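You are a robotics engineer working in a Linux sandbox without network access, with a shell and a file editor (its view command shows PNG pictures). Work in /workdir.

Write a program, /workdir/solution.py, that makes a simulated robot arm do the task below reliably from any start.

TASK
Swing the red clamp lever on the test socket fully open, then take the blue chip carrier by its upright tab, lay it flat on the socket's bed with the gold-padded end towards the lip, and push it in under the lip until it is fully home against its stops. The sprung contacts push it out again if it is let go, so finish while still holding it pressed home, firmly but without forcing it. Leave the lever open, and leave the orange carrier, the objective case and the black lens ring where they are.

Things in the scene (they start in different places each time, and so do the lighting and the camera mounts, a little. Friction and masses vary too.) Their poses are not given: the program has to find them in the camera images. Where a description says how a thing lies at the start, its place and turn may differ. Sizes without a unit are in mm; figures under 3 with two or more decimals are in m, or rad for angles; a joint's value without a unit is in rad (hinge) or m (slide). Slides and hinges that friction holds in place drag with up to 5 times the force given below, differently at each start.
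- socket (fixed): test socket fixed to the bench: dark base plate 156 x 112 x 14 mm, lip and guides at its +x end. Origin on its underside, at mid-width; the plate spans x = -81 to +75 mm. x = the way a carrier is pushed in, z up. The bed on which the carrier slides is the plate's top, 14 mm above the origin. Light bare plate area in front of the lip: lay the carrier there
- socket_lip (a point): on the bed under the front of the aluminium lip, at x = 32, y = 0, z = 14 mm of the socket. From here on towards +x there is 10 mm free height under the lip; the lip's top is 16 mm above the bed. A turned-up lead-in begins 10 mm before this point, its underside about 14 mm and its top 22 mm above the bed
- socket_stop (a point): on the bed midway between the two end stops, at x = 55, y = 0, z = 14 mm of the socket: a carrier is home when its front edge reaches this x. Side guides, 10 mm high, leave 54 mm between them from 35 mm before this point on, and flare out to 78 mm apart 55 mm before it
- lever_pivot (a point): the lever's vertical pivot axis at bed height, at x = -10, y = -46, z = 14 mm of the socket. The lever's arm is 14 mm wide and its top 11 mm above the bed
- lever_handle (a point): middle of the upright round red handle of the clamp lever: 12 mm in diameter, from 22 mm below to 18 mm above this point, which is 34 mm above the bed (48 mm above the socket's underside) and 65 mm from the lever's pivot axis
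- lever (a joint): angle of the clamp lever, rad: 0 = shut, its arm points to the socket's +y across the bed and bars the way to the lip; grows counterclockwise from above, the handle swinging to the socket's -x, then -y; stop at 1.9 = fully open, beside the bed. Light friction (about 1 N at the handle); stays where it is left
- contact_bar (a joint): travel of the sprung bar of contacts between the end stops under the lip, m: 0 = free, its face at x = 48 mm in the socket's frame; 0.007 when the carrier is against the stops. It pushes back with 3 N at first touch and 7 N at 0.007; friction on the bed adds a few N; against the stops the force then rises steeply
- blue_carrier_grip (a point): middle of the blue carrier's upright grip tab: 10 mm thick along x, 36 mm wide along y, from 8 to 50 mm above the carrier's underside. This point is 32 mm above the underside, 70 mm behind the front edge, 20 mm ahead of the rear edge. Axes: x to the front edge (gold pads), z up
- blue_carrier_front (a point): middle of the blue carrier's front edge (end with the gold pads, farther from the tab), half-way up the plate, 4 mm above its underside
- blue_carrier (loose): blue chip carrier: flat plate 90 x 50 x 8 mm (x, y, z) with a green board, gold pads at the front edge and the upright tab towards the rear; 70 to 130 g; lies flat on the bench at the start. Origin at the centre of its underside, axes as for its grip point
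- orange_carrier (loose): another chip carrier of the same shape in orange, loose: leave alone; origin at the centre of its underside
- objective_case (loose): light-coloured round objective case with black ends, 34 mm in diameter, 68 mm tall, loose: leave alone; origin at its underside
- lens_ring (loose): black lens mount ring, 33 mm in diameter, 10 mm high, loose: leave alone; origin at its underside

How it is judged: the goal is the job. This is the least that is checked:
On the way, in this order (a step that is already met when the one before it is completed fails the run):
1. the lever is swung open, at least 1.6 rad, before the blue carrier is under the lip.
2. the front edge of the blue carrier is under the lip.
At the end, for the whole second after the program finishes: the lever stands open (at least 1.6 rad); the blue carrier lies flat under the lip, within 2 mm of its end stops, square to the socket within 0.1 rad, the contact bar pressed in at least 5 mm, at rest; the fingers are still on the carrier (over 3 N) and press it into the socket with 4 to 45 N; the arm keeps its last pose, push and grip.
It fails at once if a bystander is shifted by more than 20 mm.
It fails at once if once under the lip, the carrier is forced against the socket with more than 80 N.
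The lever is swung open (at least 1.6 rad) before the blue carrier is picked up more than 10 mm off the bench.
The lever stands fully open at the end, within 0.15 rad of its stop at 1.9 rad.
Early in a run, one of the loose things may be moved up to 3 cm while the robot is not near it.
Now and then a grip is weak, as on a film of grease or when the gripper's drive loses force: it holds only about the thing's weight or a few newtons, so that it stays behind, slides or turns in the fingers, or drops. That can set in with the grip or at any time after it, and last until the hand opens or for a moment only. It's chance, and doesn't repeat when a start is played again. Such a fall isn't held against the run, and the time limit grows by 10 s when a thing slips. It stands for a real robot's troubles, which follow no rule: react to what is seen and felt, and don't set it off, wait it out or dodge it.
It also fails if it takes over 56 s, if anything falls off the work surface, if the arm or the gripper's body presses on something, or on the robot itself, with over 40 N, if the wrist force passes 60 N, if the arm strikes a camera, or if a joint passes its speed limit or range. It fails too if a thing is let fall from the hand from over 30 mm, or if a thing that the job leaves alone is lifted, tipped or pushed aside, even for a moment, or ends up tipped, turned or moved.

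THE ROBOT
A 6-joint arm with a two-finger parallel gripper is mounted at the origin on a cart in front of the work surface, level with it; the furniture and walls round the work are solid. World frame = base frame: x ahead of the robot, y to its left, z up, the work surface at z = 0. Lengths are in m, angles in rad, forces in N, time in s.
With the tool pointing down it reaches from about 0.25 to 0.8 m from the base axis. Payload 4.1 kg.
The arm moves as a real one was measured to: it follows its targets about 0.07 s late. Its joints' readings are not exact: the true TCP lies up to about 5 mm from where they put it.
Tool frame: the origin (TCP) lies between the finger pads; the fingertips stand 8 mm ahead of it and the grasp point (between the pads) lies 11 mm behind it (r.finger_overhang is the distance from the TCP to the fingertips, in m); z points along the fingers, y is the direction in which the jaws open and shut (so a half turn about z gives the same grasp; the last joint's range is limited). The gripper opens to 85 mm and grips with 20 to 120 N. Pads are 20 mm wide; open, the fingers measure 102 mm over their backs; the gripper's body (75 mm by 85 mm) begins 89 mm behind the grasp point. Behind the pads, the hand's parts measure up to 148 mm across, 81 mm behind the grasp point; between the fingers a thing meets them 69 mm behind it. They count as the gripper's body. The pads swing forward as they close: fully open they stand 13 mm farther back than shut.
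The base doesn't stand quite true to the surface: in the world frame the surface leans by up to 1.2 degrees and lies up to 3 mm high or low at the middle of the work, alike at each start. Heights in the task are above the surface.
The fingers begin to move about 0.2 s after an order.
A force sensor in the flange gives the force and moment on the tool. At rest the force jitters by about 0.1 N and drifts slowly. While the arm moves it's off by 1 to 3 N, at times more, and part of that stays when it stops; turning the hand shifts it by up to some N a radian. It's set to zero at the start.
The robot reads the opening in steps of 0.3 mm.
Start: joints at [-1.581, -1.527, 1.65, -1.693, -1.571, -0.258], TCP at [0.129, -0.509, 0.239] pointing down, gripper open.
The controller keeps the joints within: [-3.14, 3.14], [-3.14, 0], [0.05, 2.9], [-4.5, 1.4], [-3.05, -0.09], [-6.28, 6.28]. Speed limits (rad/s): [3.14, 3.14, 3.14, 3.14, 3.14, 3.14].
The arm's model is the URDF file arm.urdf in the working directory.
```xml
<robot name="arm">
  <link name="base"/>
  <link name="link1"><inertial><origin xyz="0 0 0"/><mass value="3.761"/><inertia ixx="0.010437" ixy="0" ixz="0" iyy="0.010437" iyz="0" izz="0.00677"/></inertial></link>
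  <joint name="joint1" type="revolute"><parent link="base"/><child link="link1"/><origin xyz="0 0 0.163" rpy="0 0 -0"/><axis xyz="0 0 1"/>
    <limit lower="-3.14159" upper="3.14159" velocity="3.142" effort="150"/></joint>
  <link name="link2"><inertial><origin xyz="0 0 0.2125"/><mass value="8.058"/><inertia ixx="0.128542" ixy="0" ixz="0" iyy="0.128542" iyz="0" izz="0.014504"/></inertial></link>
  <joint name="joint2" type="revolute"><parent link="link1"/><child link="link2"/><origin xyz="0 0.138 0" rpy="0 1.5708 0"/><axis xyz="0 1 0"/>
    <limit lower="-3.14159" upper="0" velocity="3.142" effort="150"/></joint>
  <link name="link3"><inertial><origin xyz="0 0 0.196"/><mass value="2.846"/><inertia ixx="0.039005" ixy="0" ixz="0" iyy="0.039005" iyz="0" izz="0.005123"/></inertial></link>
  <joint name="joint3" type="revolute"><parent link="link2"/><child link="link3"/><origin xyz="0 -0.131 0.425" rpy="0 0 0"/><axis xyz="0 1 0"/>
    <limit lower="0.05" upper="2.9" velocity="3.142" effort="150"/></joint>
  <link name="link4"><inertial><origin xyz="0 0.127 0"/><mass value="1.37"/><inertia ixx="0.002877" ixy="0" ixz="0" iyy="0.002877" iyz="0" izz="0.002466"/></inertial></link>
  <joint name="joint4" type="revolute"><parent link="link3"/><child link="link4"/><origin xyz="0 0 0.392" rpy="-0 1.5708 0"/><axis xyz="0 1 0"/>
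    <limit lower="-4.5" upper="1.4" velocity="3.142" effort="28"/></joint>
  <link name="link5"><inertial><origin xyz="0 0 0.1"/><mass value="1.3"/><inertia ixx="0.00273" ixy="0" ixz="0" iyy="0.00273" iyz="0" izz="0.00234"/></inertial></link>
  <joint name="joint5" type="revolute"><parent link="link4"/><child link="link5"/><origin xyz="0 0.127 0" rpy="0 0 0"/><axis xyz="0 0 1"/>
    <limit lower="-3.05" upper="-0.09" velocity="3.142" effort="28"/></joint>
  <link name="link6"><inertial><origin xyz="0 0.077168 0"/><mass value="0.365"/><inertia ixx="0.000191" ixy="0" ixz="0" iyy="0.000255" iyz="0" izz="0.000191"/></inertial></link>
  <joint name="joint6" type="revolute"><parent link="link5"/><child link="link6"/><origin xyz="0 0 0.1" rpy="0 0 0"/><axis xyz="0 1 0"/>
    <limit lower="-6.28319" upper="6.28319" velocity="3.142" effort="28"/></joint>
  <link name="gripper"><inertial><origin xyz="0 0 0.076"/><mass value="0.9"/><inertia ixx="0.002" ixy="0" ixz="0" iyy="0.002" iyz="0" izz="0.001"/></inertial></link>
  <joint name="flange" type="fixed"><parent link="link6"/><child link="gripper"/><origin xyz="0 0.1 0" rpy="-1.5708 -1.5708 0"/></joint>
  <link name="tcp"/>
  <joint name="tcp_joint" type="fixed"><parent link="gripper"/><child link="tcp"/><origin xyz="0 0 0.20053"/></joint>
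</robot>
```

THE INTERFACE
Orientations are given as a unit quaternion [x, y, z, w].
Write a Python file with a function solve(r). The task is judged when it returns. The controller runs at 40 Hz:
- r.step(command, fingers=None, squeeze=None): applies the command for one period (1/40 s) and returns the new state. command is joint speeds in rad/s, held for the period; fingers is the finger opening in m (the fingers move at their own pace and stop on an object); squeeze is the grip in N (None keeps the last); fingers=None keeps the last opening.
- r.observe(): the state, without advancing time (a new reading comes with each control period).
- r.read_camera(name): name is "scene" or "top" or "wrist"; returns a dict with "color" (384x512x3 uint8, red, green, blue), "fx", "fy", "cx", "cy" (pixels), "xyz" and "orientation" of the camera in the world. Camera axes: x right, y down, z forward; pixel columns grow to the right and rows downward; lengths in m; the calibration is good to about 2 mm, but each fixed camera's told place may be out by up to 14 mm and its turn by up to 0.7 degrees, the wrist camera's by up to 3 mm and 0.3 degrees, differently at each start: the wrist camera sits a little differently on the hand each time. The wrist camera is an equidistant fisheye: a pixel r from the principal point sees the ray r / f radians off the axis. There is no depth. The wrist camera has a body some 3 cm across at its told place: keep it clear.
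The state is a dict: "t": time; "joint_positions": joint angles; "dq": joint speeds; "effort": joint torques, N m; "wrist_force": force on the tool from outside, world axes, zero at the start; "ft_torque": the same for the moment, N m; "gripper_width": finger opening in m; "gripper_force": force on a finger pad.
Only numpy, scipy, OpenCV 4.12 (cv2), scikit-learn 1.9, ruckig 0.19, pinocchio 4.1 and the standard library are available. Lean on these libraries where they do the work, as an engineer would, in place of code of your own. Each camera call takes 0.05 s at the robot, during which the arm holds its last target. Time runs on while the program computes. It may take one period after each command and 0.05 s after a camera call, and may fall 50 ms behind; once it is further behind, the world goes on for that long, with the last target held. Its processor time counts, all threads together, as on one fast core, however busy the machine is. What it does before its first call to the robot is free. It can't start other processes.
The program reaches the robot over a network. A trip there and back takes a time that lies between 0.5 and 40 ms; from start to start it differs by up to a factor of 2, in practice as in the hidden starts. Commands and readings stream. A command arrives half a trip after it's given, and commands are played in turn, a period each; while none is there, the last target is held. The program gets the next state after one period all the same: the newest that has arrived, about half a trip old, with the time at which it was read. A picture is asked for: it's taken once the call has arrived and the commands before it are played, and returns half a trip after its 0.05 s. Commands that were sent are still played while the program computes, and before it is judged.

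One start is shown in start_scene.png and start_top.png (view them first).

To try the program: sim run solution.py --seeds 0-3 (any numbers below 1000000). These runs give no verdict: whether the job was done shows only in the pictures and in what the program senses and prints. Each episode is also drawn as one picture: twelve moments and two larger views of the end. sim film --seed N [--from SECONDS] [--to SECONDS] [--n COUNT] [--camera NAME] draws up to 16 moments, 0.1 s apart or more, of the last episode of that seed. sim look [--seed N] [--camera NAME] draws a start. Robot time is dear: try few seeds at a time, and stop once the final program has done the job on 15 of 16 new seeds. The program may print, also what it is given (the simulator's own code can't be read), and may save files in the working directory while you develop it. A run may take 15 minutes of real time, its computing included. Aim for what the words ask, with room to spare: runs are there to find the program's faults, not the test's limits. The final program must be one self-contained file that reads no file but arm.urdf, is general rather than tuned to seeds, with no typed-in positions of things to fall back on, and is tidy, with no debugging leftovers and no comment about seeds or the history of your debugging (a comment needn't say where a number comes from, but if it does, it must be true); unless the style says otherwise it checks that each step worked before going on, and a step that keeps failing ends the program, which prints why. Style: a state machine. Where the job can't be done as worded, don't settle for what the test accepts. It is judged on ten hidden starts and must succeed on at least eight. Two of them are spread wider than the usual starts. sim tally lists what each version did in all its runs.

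View /workdir/start_scene.png

View /workdir/start_top.png

```bash
cd /workdir; ls -la; sim --help; sim run --help; sim look --help; sim film --help; nproc; python -V
```

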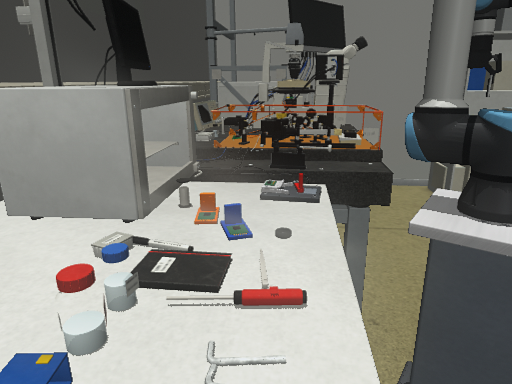

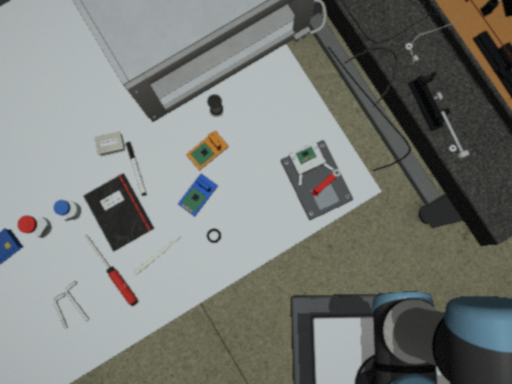

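```text
total 528
drwxr-xr-x  3 agent agent   4096 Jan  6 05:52 .
drwxr-xr-x 23 root  root    4096 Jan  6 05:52 ..
-rw-r--r--  1 agent agent   2854 Jan  1  1970 arm.urdf
drwxr-xr-x  2 agent agent   4096 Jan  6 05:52 pics
-rw-r--r--  1 agent agent 248445 Jan  1  1970 start_scene.png
-rw-r--r--  1 agent agent 272366 Jan  1  1970 start_top.png
usage: sim [-h] {run,look,film,tally} ...

positional arguments:
  {run,look,film,tally}

options:
  -h, --help            show this help message and exit
usage: sim run [-h] [--seeds SEEDS] [--film] program

positional arguments:
  program

options:
  -h, --help     show this help message and exit
  --seeds SEEDS
  --film
usage: sim look [-h] [--seed SEED] [--camera CAMERA]

options:
  -h, --help       show this help message and exit
  --seed SEED
  --camera CAMERA
usage: sim film [-h] [--seed SEED] [--from START] [--to STOP] [--n N]
                [--camera CAMERA]

options:
  -h, --help       show this help message and exit
  --seed SEED
  --from START
  --to STOP
  --n N
  --camera CAMERA
4
Python 3.13.15
```

```bash
cd /workdir; for s in 1 2 3 4 5 6; do sim look --seed $s --camera top; done; sim look --seed 1 --camera wrist; sim look --seed 1; ls pics; python -c "import cv2,matplotlib"
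```

```text
picture: /workdir/pics/look_1.png
picture: /workdir/pics/look_2.png
picture: /workdir/pics/look_3.png
picture: /workdir/pics/look_4.png
picture: /workdir/pics/look_5.png
picture: /workdir/pics/look_6.png
picture: /workdir/pics/look_7.png
picture: /workdir/pics/look_8.png
look_1.png
look_2.png
look_3.png
look_4.png
look_5.png
look_6.png
look_7.png
look_8.png
Traceback (most recent call last):
  File "<string>", line 1, in <module>
    import cv2,matplotlib
ModuleNotFoundError: No module named 'matplotlib'
```

```bash
cd /workdir; python -c "
import cv2,numpy as np
I=[cv2.imread(f'pics/look_{i}.png') for i in range(1,9)]
print([i.shape for i in I])
I=[cv2.resize(i,(512,384)) for i in I]
cv2.imwrite('m.png',np.vstack([np.hstack(I[:3]),np.hstack(I[3:6]),np.hstack(I[6:]+[I[0]*0])]))"
```

View /workdir/m.png

```text
[(384, 512, 3), (384, 512, 3), (384, 512, 3), (384, 512, 3), (384, 512, 3), (384, 512, 3), (384, 512, 3), (384, 512, 3)]
```

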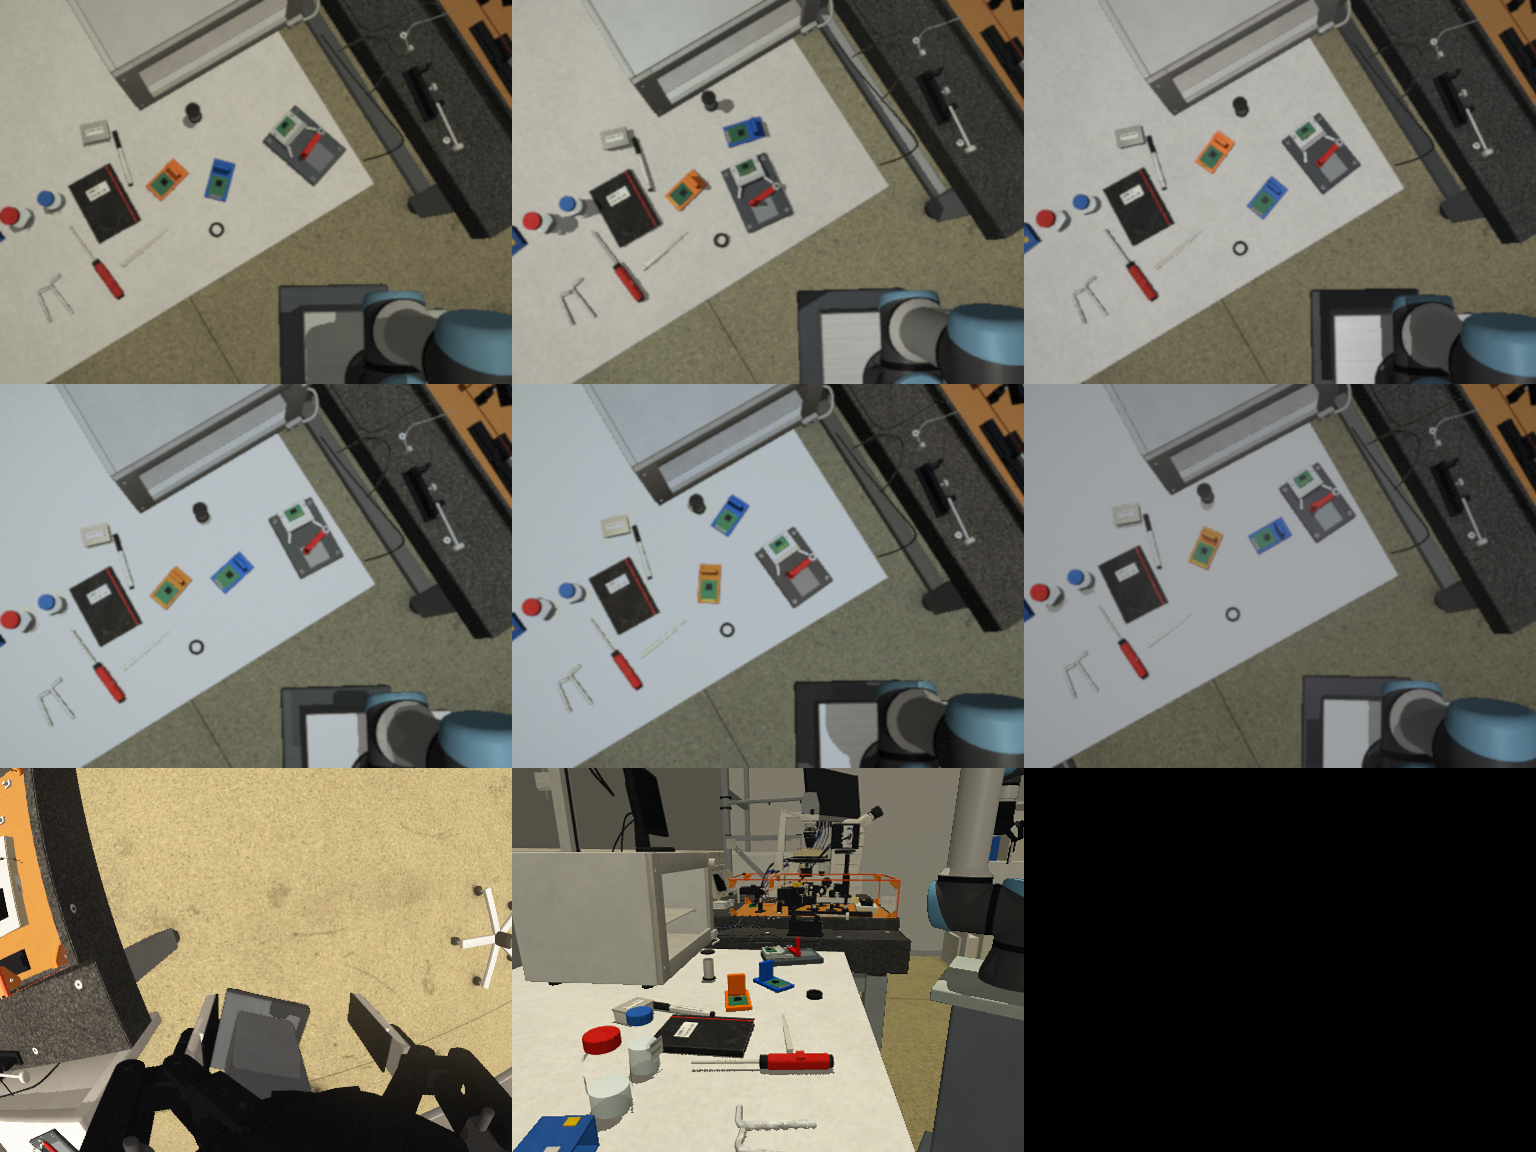

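```bash
cd /workdir; mkdir -p d; cat > p0.py <<'E'
import numpy as np, pickle, pinocchio as pin
from scipy.spatial.transform import Rotation as Rot
def solve(r):
    np.set_printoptions(precision=4,suppress=True)
    s=r.observe(); print(s, r.finger_overhang, [a for a in dir(r) if a[0]!='_'])
    m=pin.buildModelFromUrdf('arm.urdf');d=m.createData();pin.framesForwardKinematics(m,d,np.array(s['joint_positions']));T=d.oMf[m.getFrameId('tcp')];print(T)
    o={}
    for n in ['scene','top','wrist']:
        c=r.read_camera(n);o[n]=c
        print(n,{k:v for k,v in c.items() if k!='color'});R=Rot.from_quat(c['orientation']).as_matrix();print(R)
    print(T.rotation.T@R,T.rotation.T@(c['xyz']-T.translation))
    pickle.dump(o,open('d/p0.pkl','wb'))
E
sim run p0.py --seeds 1
```

```text
seed 1: ran (1.47 s)
  peaks (forces smoothed over 0.04 s; joint_speed as a share of its limit): {'wrist_N': 0.02, 'joint_speed': 0.0}
  printed:
    {'t': 0.0, 'joint_positions': array([-1.5811, -1.5271,  1.6496, -1.6932, -1.5708, -0.2581]), 'dq': array([ 0.0001,  0.0003,  0.0002, -0.0012,  0.001 ,  0.0004]), 'effort': array([  0.069 , -24.2145, -22.9848,  -2.5465,   0.0365,   0.0216]), 'wrist_force': array([0., 0., 0.]), 'ft_torque': array([0.0061, 0.0041, 0.0023]), 'gripper_force': 0.0, 'gripper_width': 0.08553999999999999} 0.008 ['MotionError', 'finger_overhang', 'observe', 'read_camera', 'step']
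      R =
        0.245272    -0.969454 -6.08384e-06
       -0.969454    -0.245272  0.000110804
    -0.000108912 -2.12791e-05           -1
      p = 0.128763 -0.50895 0.239148
    
    scene {'fx': 356.0871308390993, 'fy': 356.0871308390993, 'cx': 261.3088325143313, 'cy': 186.66243118007074, 'xyz': array([0.0152, 0.95  , 0.2984]), 'orientation': array([-0.2433,  0.768 , -0.5635,  0.1831])}
    [[-0.8146 -0.1673  0.5554]
     [-0.58    0.2466 -0.7764]
     [-0.0071 -0.9546 -0.2979]]
    top {'fx': 604.4752407224543, 'fy': 604.4752407224543, 'cx': 249.91678871495787, 'cy': 179.69867443546622, 'xyz': array([0.2969, 0.2732, 1.3588]), 'orientation': array([-0.6992,  0.7131, -0.0314,  0.0408])}
    [[-0.019  -0.9946  0.1022]
     [-0.9997  0.0203  0.0123]
     [-0.0143 -0.1019 -0.9947]]
    wrist {'fx': 297.3186396354542, 'fy': 297.3186396354542, 'cx': 249.79634300396862, 'cy': 193.53250418818845, 'xyz': array([ 0.1713, -0.5743,  0.4193]), 'orientation': array([-0.1222,  0.9845,  0.1253, -0.0151])}
    [[-0.9697 -0.2368 -0.0603]
     [-0.2443  0.9387  0.243 ]
     [-0.0009  0.2504 -0.9681]]
    [[-0.001  -0.9682 -0.2503]
     [ 1.     -0.0007 -0.0011]
     [ 0.0009 -0.2503  0.9682]] [ 0.0737 -0.0252 -0.1801]
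1 run
```

```bash
cd /workdir; cat > p1.py <<'E'
import numpy as np, pickle, pinocchio as pin, cv2, time
from scipy.spatial.transform import Rotation as Rot
m=pin.buildModelFromUrdf('arm.urdf');d=m.createData();F=m.getFrameId('tcp')
def fk(q):
    pin.framesForwardKinematics(m,d,q);return d.oMf[F].copy()
def down(y): return np.array([[np.cos(y),np.sin(y),0],[np.sin(y),-np.cos(y),0],[0,0,-1]])
def ik(p,y,q):
    q=q.copy();R=down(y)
    for i in range(50):
        T=fk(q);e=np.r_[p-T.translation,pin.log3(R@T.rotation.T)]
        J=pin.computeFrameJacobian(m,d,q,F,pin.LOCAL_WORLD_ALIGNED);dq=np.linalg.solve(J,e);q+=dq*min(1,.3/(abs(dq).max()+1e-9))
    q[5]+=2*np.pi*np.round((q[0]-y-q[5])/2/np.pi)
    return q
def solve(r):
    np.set_printoptions(precision=4,suppress=True)
    q=r.observe()['joint_positions'].copy();out=[]
    def go(p,y,T,f=None):
        nonlocal q
        g=ik(np.array(p),y,q);q0=q.copy();n=int(T*40)
        for i in range(1,n+1):
            u=i/n;t=q0+(g-q0)*(10*u**3-15*u**4+6*u**5);r.step((t-q)*40,fingers=f);q=t
    def snap(n='wrist'):
        for i in range(12): s=r.step(np.zeros(6))
        c=r.read_camera(n);c['s']=s;c['q']=q.copy();out.append(c);T=fk(s['joint_positions'])
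        R=Rot.from_quat(c['orientation']).as_matrix()
        print(s['t'],s['joint_positions']-q,s['wrist_force'],T.rotation.T@(c['xyz']-T.translation),Rot.from_matrix(T.rotation.T@R).as_rotvec())
    snap('top');snap('scene')
    go([0.10,-0.38,0.32],-1.0,1.0)
    go([0.40,0.22,0.25],2.1,2.2);snap()
    go([0.47,0.25,0.11],2.1,1.2);snap()
    go([0.47,0.25,0.11],3.8,1.5,0.03);snap()
    go([0.43,0.42,0.11],3.8,1.2,0.01);snap()
    snap('top')
    pickle.dump(out,open(f'd/p1_{int(out[0]["fx"]*1000)}.pkl','wb'))
E
sim run p1.py --seeds 1-2; ls d pics
```

```text
seed 1: ran (10.92 s)
  peaks (forces smoothed over 0.04 s; joint_speed as a share of its limit): {'wrist_N': 1.33, 'joint_speed': 0.67}
  printed:
    0.3 [0. 0. 0. 0. 0. 0.] [-0.1323 -0.1035 -0.0113] [-0.7172 -0.3549 -1.1196] [ 0.1034 -0.0004  0.2673]
    0.6667 [ 0.  0. -0.  0.  0.  0.] [-0.1528  0.1246  0.0451] [-1.4422 -0.2477 -0.0591] [1.1086 0.7505 1.0315]
    4.225 [ 0.  0. -0. -0. -0. -0.] [-4.9734  5.3859 -0.034 ] [ 0.0737 -0.0252 -0.1801] [-0.1978 -0.1994  1.5625]
    5.7833 [ 0.  0. -0. -0. -0.  0.] [-5.2484  5.4094  0.1888] [ 0.0737 -0.0252 -0.1801] [-0.1978 -0.1994  1.5625]
    7.6417 [-0.  0.  0.  0. -0. -0.] [-4.2837 -0.2904  0.4053] [ 0.0737 -0.0252 -0.1801] [-0.1979 -0.1994  1.5625]
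    9.2 [ 0.  0. -0. -0. -0. -0.] [-3.9293 -0.2319 -0.1573] [ 0.0737 -0.0252 -0.1801] [-0.1978 -0.1994  1.5625]
    9.5667 [ 0.  0. -0. -0. -0. -0.] [-3.8436 -0.4411  0.022 ] [ 0.195  -0.0347 -1.2488] [ 0.0889 -0.0589 -0.8918]
seed 2: ran (10.93 s)
  peaks (forces smoothed over 0.04 s; joint_speed as a share of its limit): {'wrist_N': 1.33, 'joint_speed': 0.67}
  printed:
    0.3 [0. 0. 0. 0. 0. 0.] [ 0.0994 -0.147  -0.0075] [-0.7072 -0.3459 -1.1573] [ 0.1281 -0.0045  0.2794]
    0.6667 [0. 0. 0. 0. 0. 0.] [ 0.0993 -0.0106 -0.0985] [-1.4346 -0.2182 -0.0648] [1.0925 0.7604 1.0433]
    4.225 [ 0.  0.  0. -0. -0. -0.] [-2.0991  0.4212  0.1465] [ 0.0737 -0.0252 -0.1801] [-0.1979 -0.1994  1.5625]
    5.7917 [-0.  0.  0.  0. -0.  0.] [-2.7456  0.6254  0.1535] [ 0.0737 -0.0252 -0.1801] [-0.1979 -0.1994  1.5625]
    7.65 [-0. -0.  0.  0. -0. -0.] [-1.4822 -0.7079  0.0066] [ 0.0737 -0.0252 -0.1801] [-0.1978 -0.1994  1.5625]
    9.2167 [ 0.  0. -0. -0. -0. -0.] [-0.9406 -0.9992 -0.4047] [ 0.0737 -0.0252 -0.1801] [-0.1978 -0.1994  1.5625]
    9.575 [-0.  0. -0. -0. -0. -0.] [-1.0303 -1.1899 -0.3305] [ 0.2073 -0.0402 -1.2865] [ 0.1077 -0.0762 -0.8791]
seed 1 drawn, picture: /workdir/pics/film_3_1.png
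seed 2 drawn, picture: /workdir/pics/film_3_2.png
2 run
d:
p0.pkl
p1_604475.pkl

pics:
film_3_1.png
film_3_2.png
look_1.png
look_2.png
look_3.png
look_4.png
look_5.png
look_6.png
look_7.png
look_8.png
```

```bash
cd /workdir; python -c "
import cv2,numpy as np,pickle
o=pickle.load(open('d/p1_604475.pkl','rb'))
I=[cv2.resize(c['color'][...,::-1],None,fx=2,fy=2,interpolation=cv2.INTER_CUBIC) for c in o[2:6]]
cv2.imwrite('m.png',np.vstack([np.hstack(I[:2]),np.hstack(I[2:])]))"
```

View /workdir/m.png

View /workdir/pics/film_3_1.png

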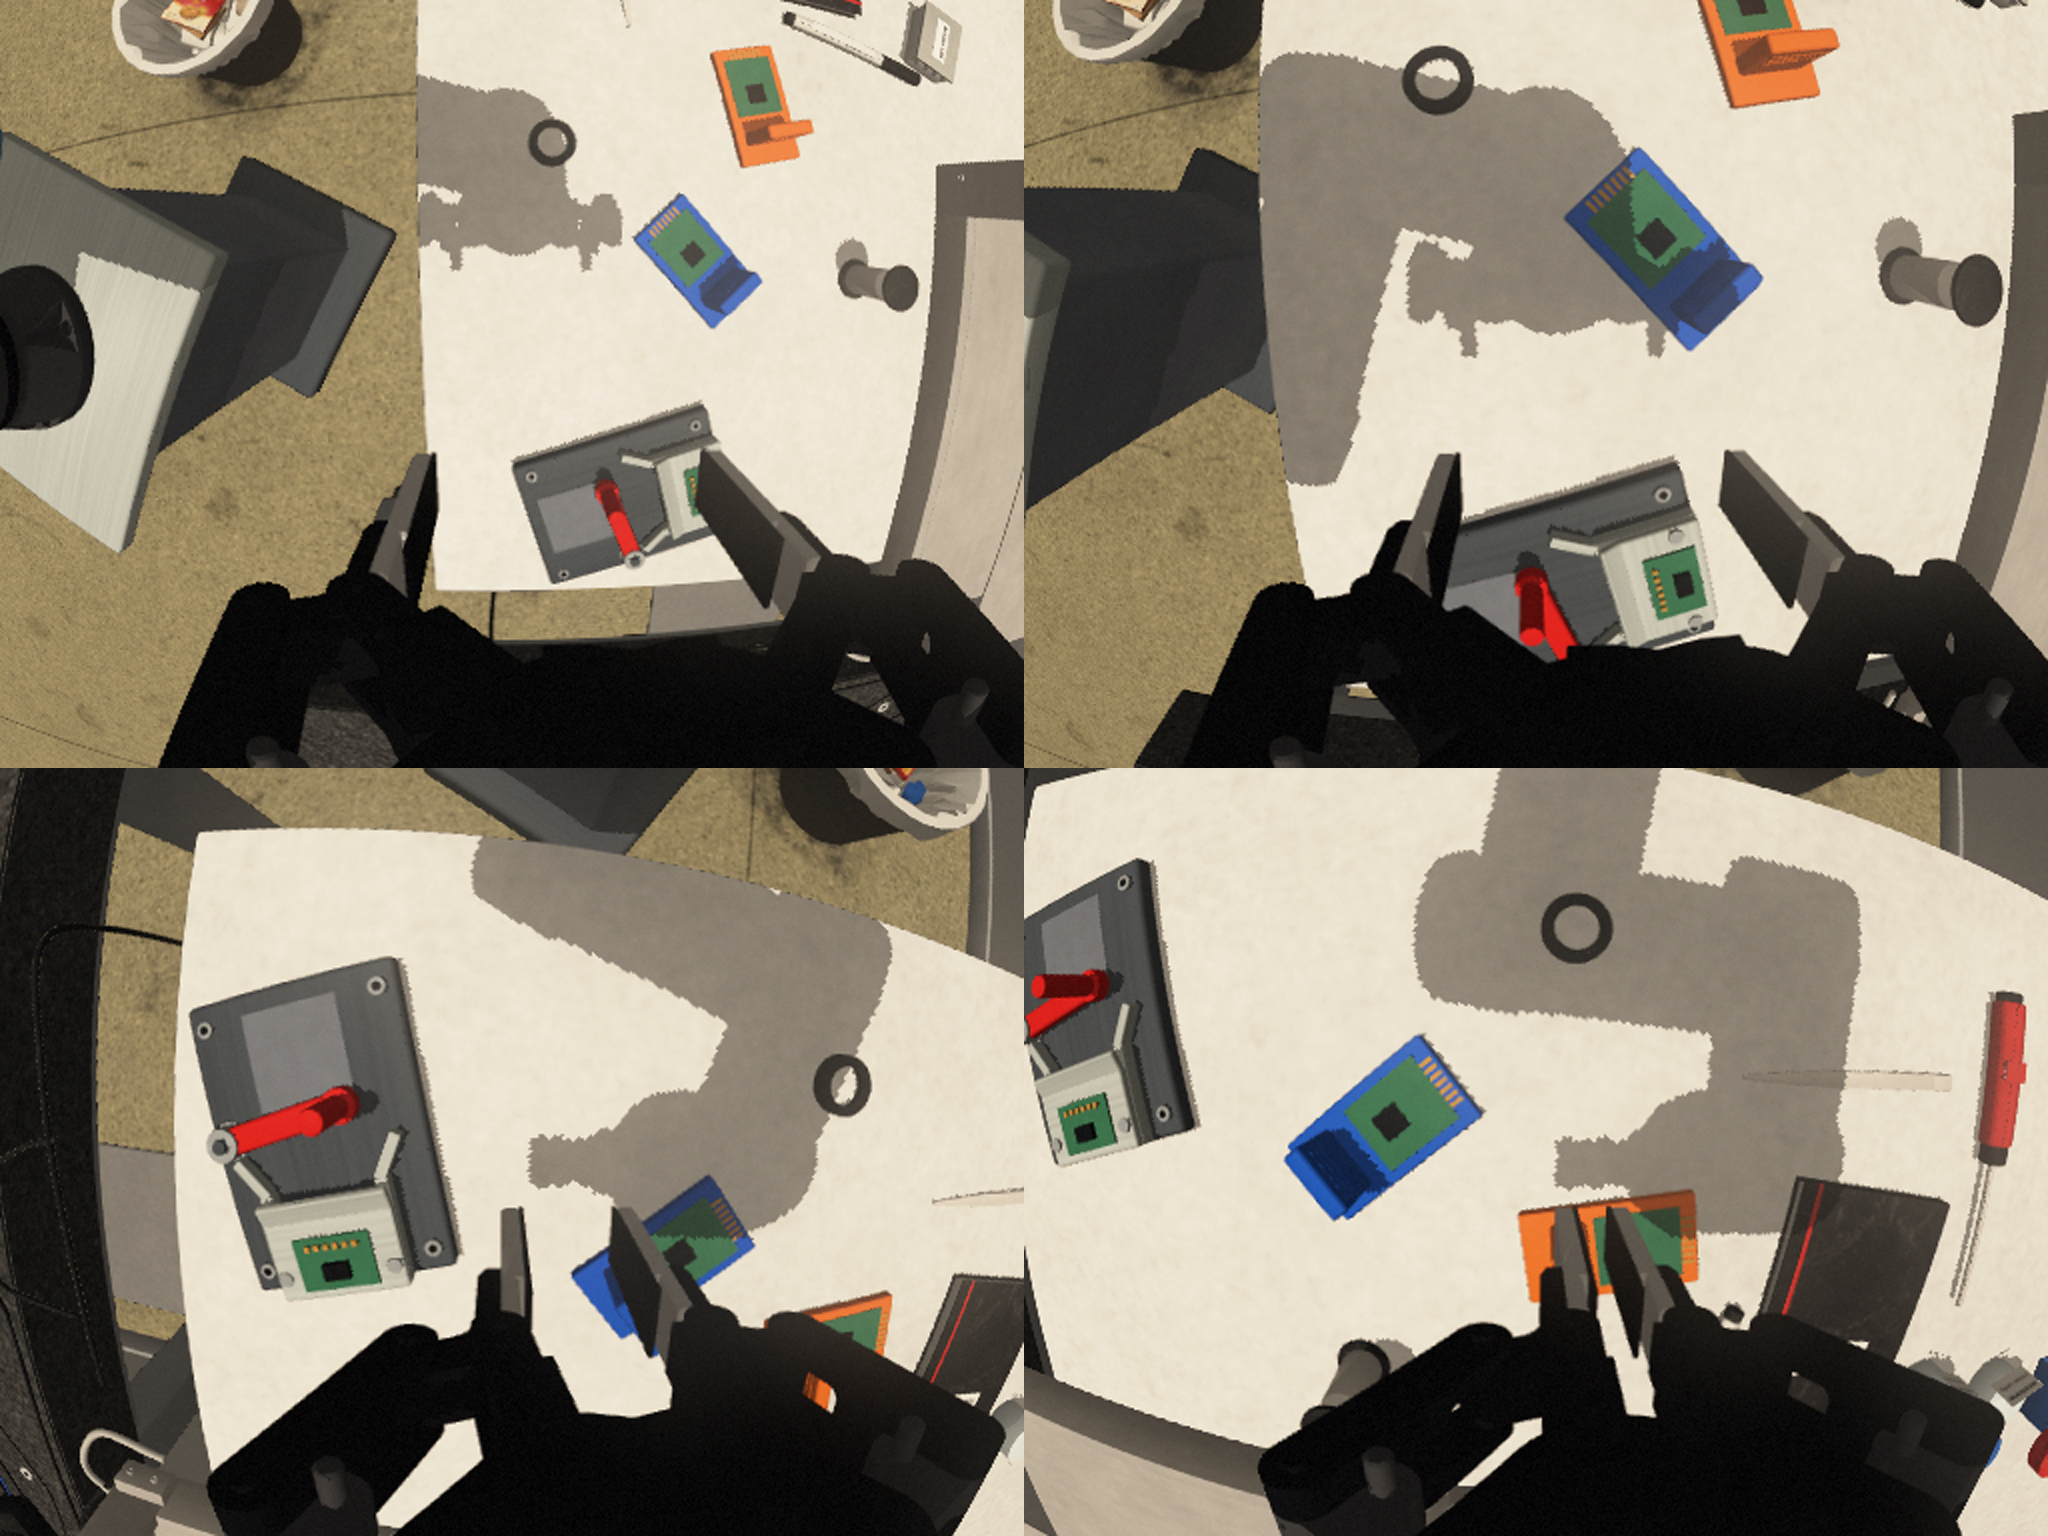

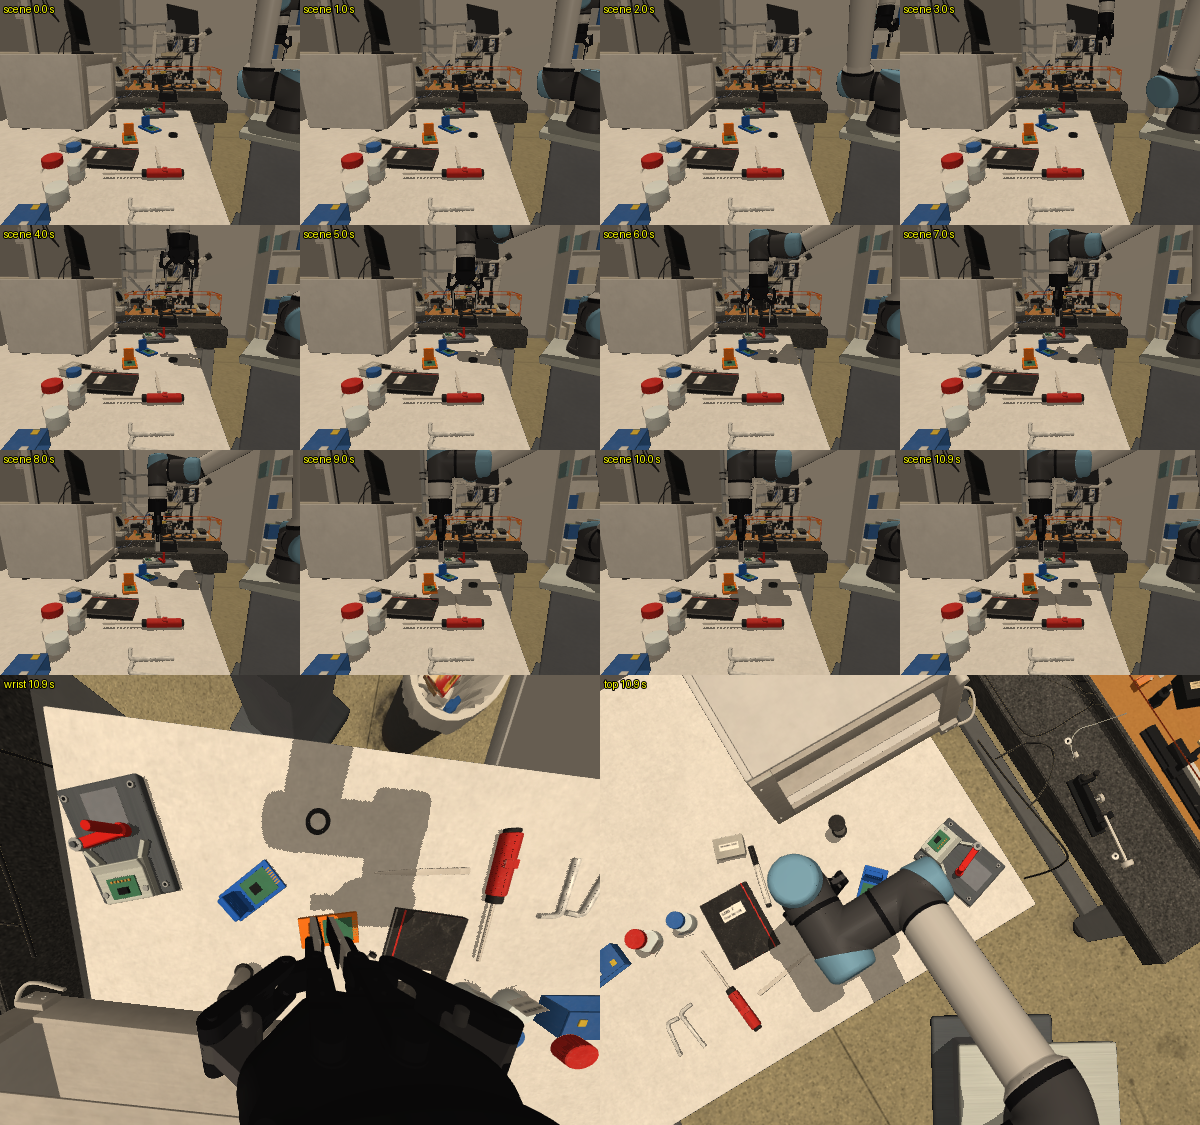

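```bash
cd /workdir; cat > m1.py <<'E'
import cv2,numpy as np,pickle
from scipy.spatial.transform import Rotation as Rot
o=pickle.load(open('d/p1_604475.pkl','rb'))
I=[cv2.resize(o[4]['color'][80:280,80:250,::-1],None,fx=6,fy=6,interpolation=cv2.INTER_NEAREST),cv2.resize(o[5]['color'][80:280,100:250,::-1],None,fx=6,fy=6,interpolation=cv2.INTER_NEAREST)]
cv2.imwrite('m.png',np.hstack(I))
E
python m1.py
```

View /workdir/m.png

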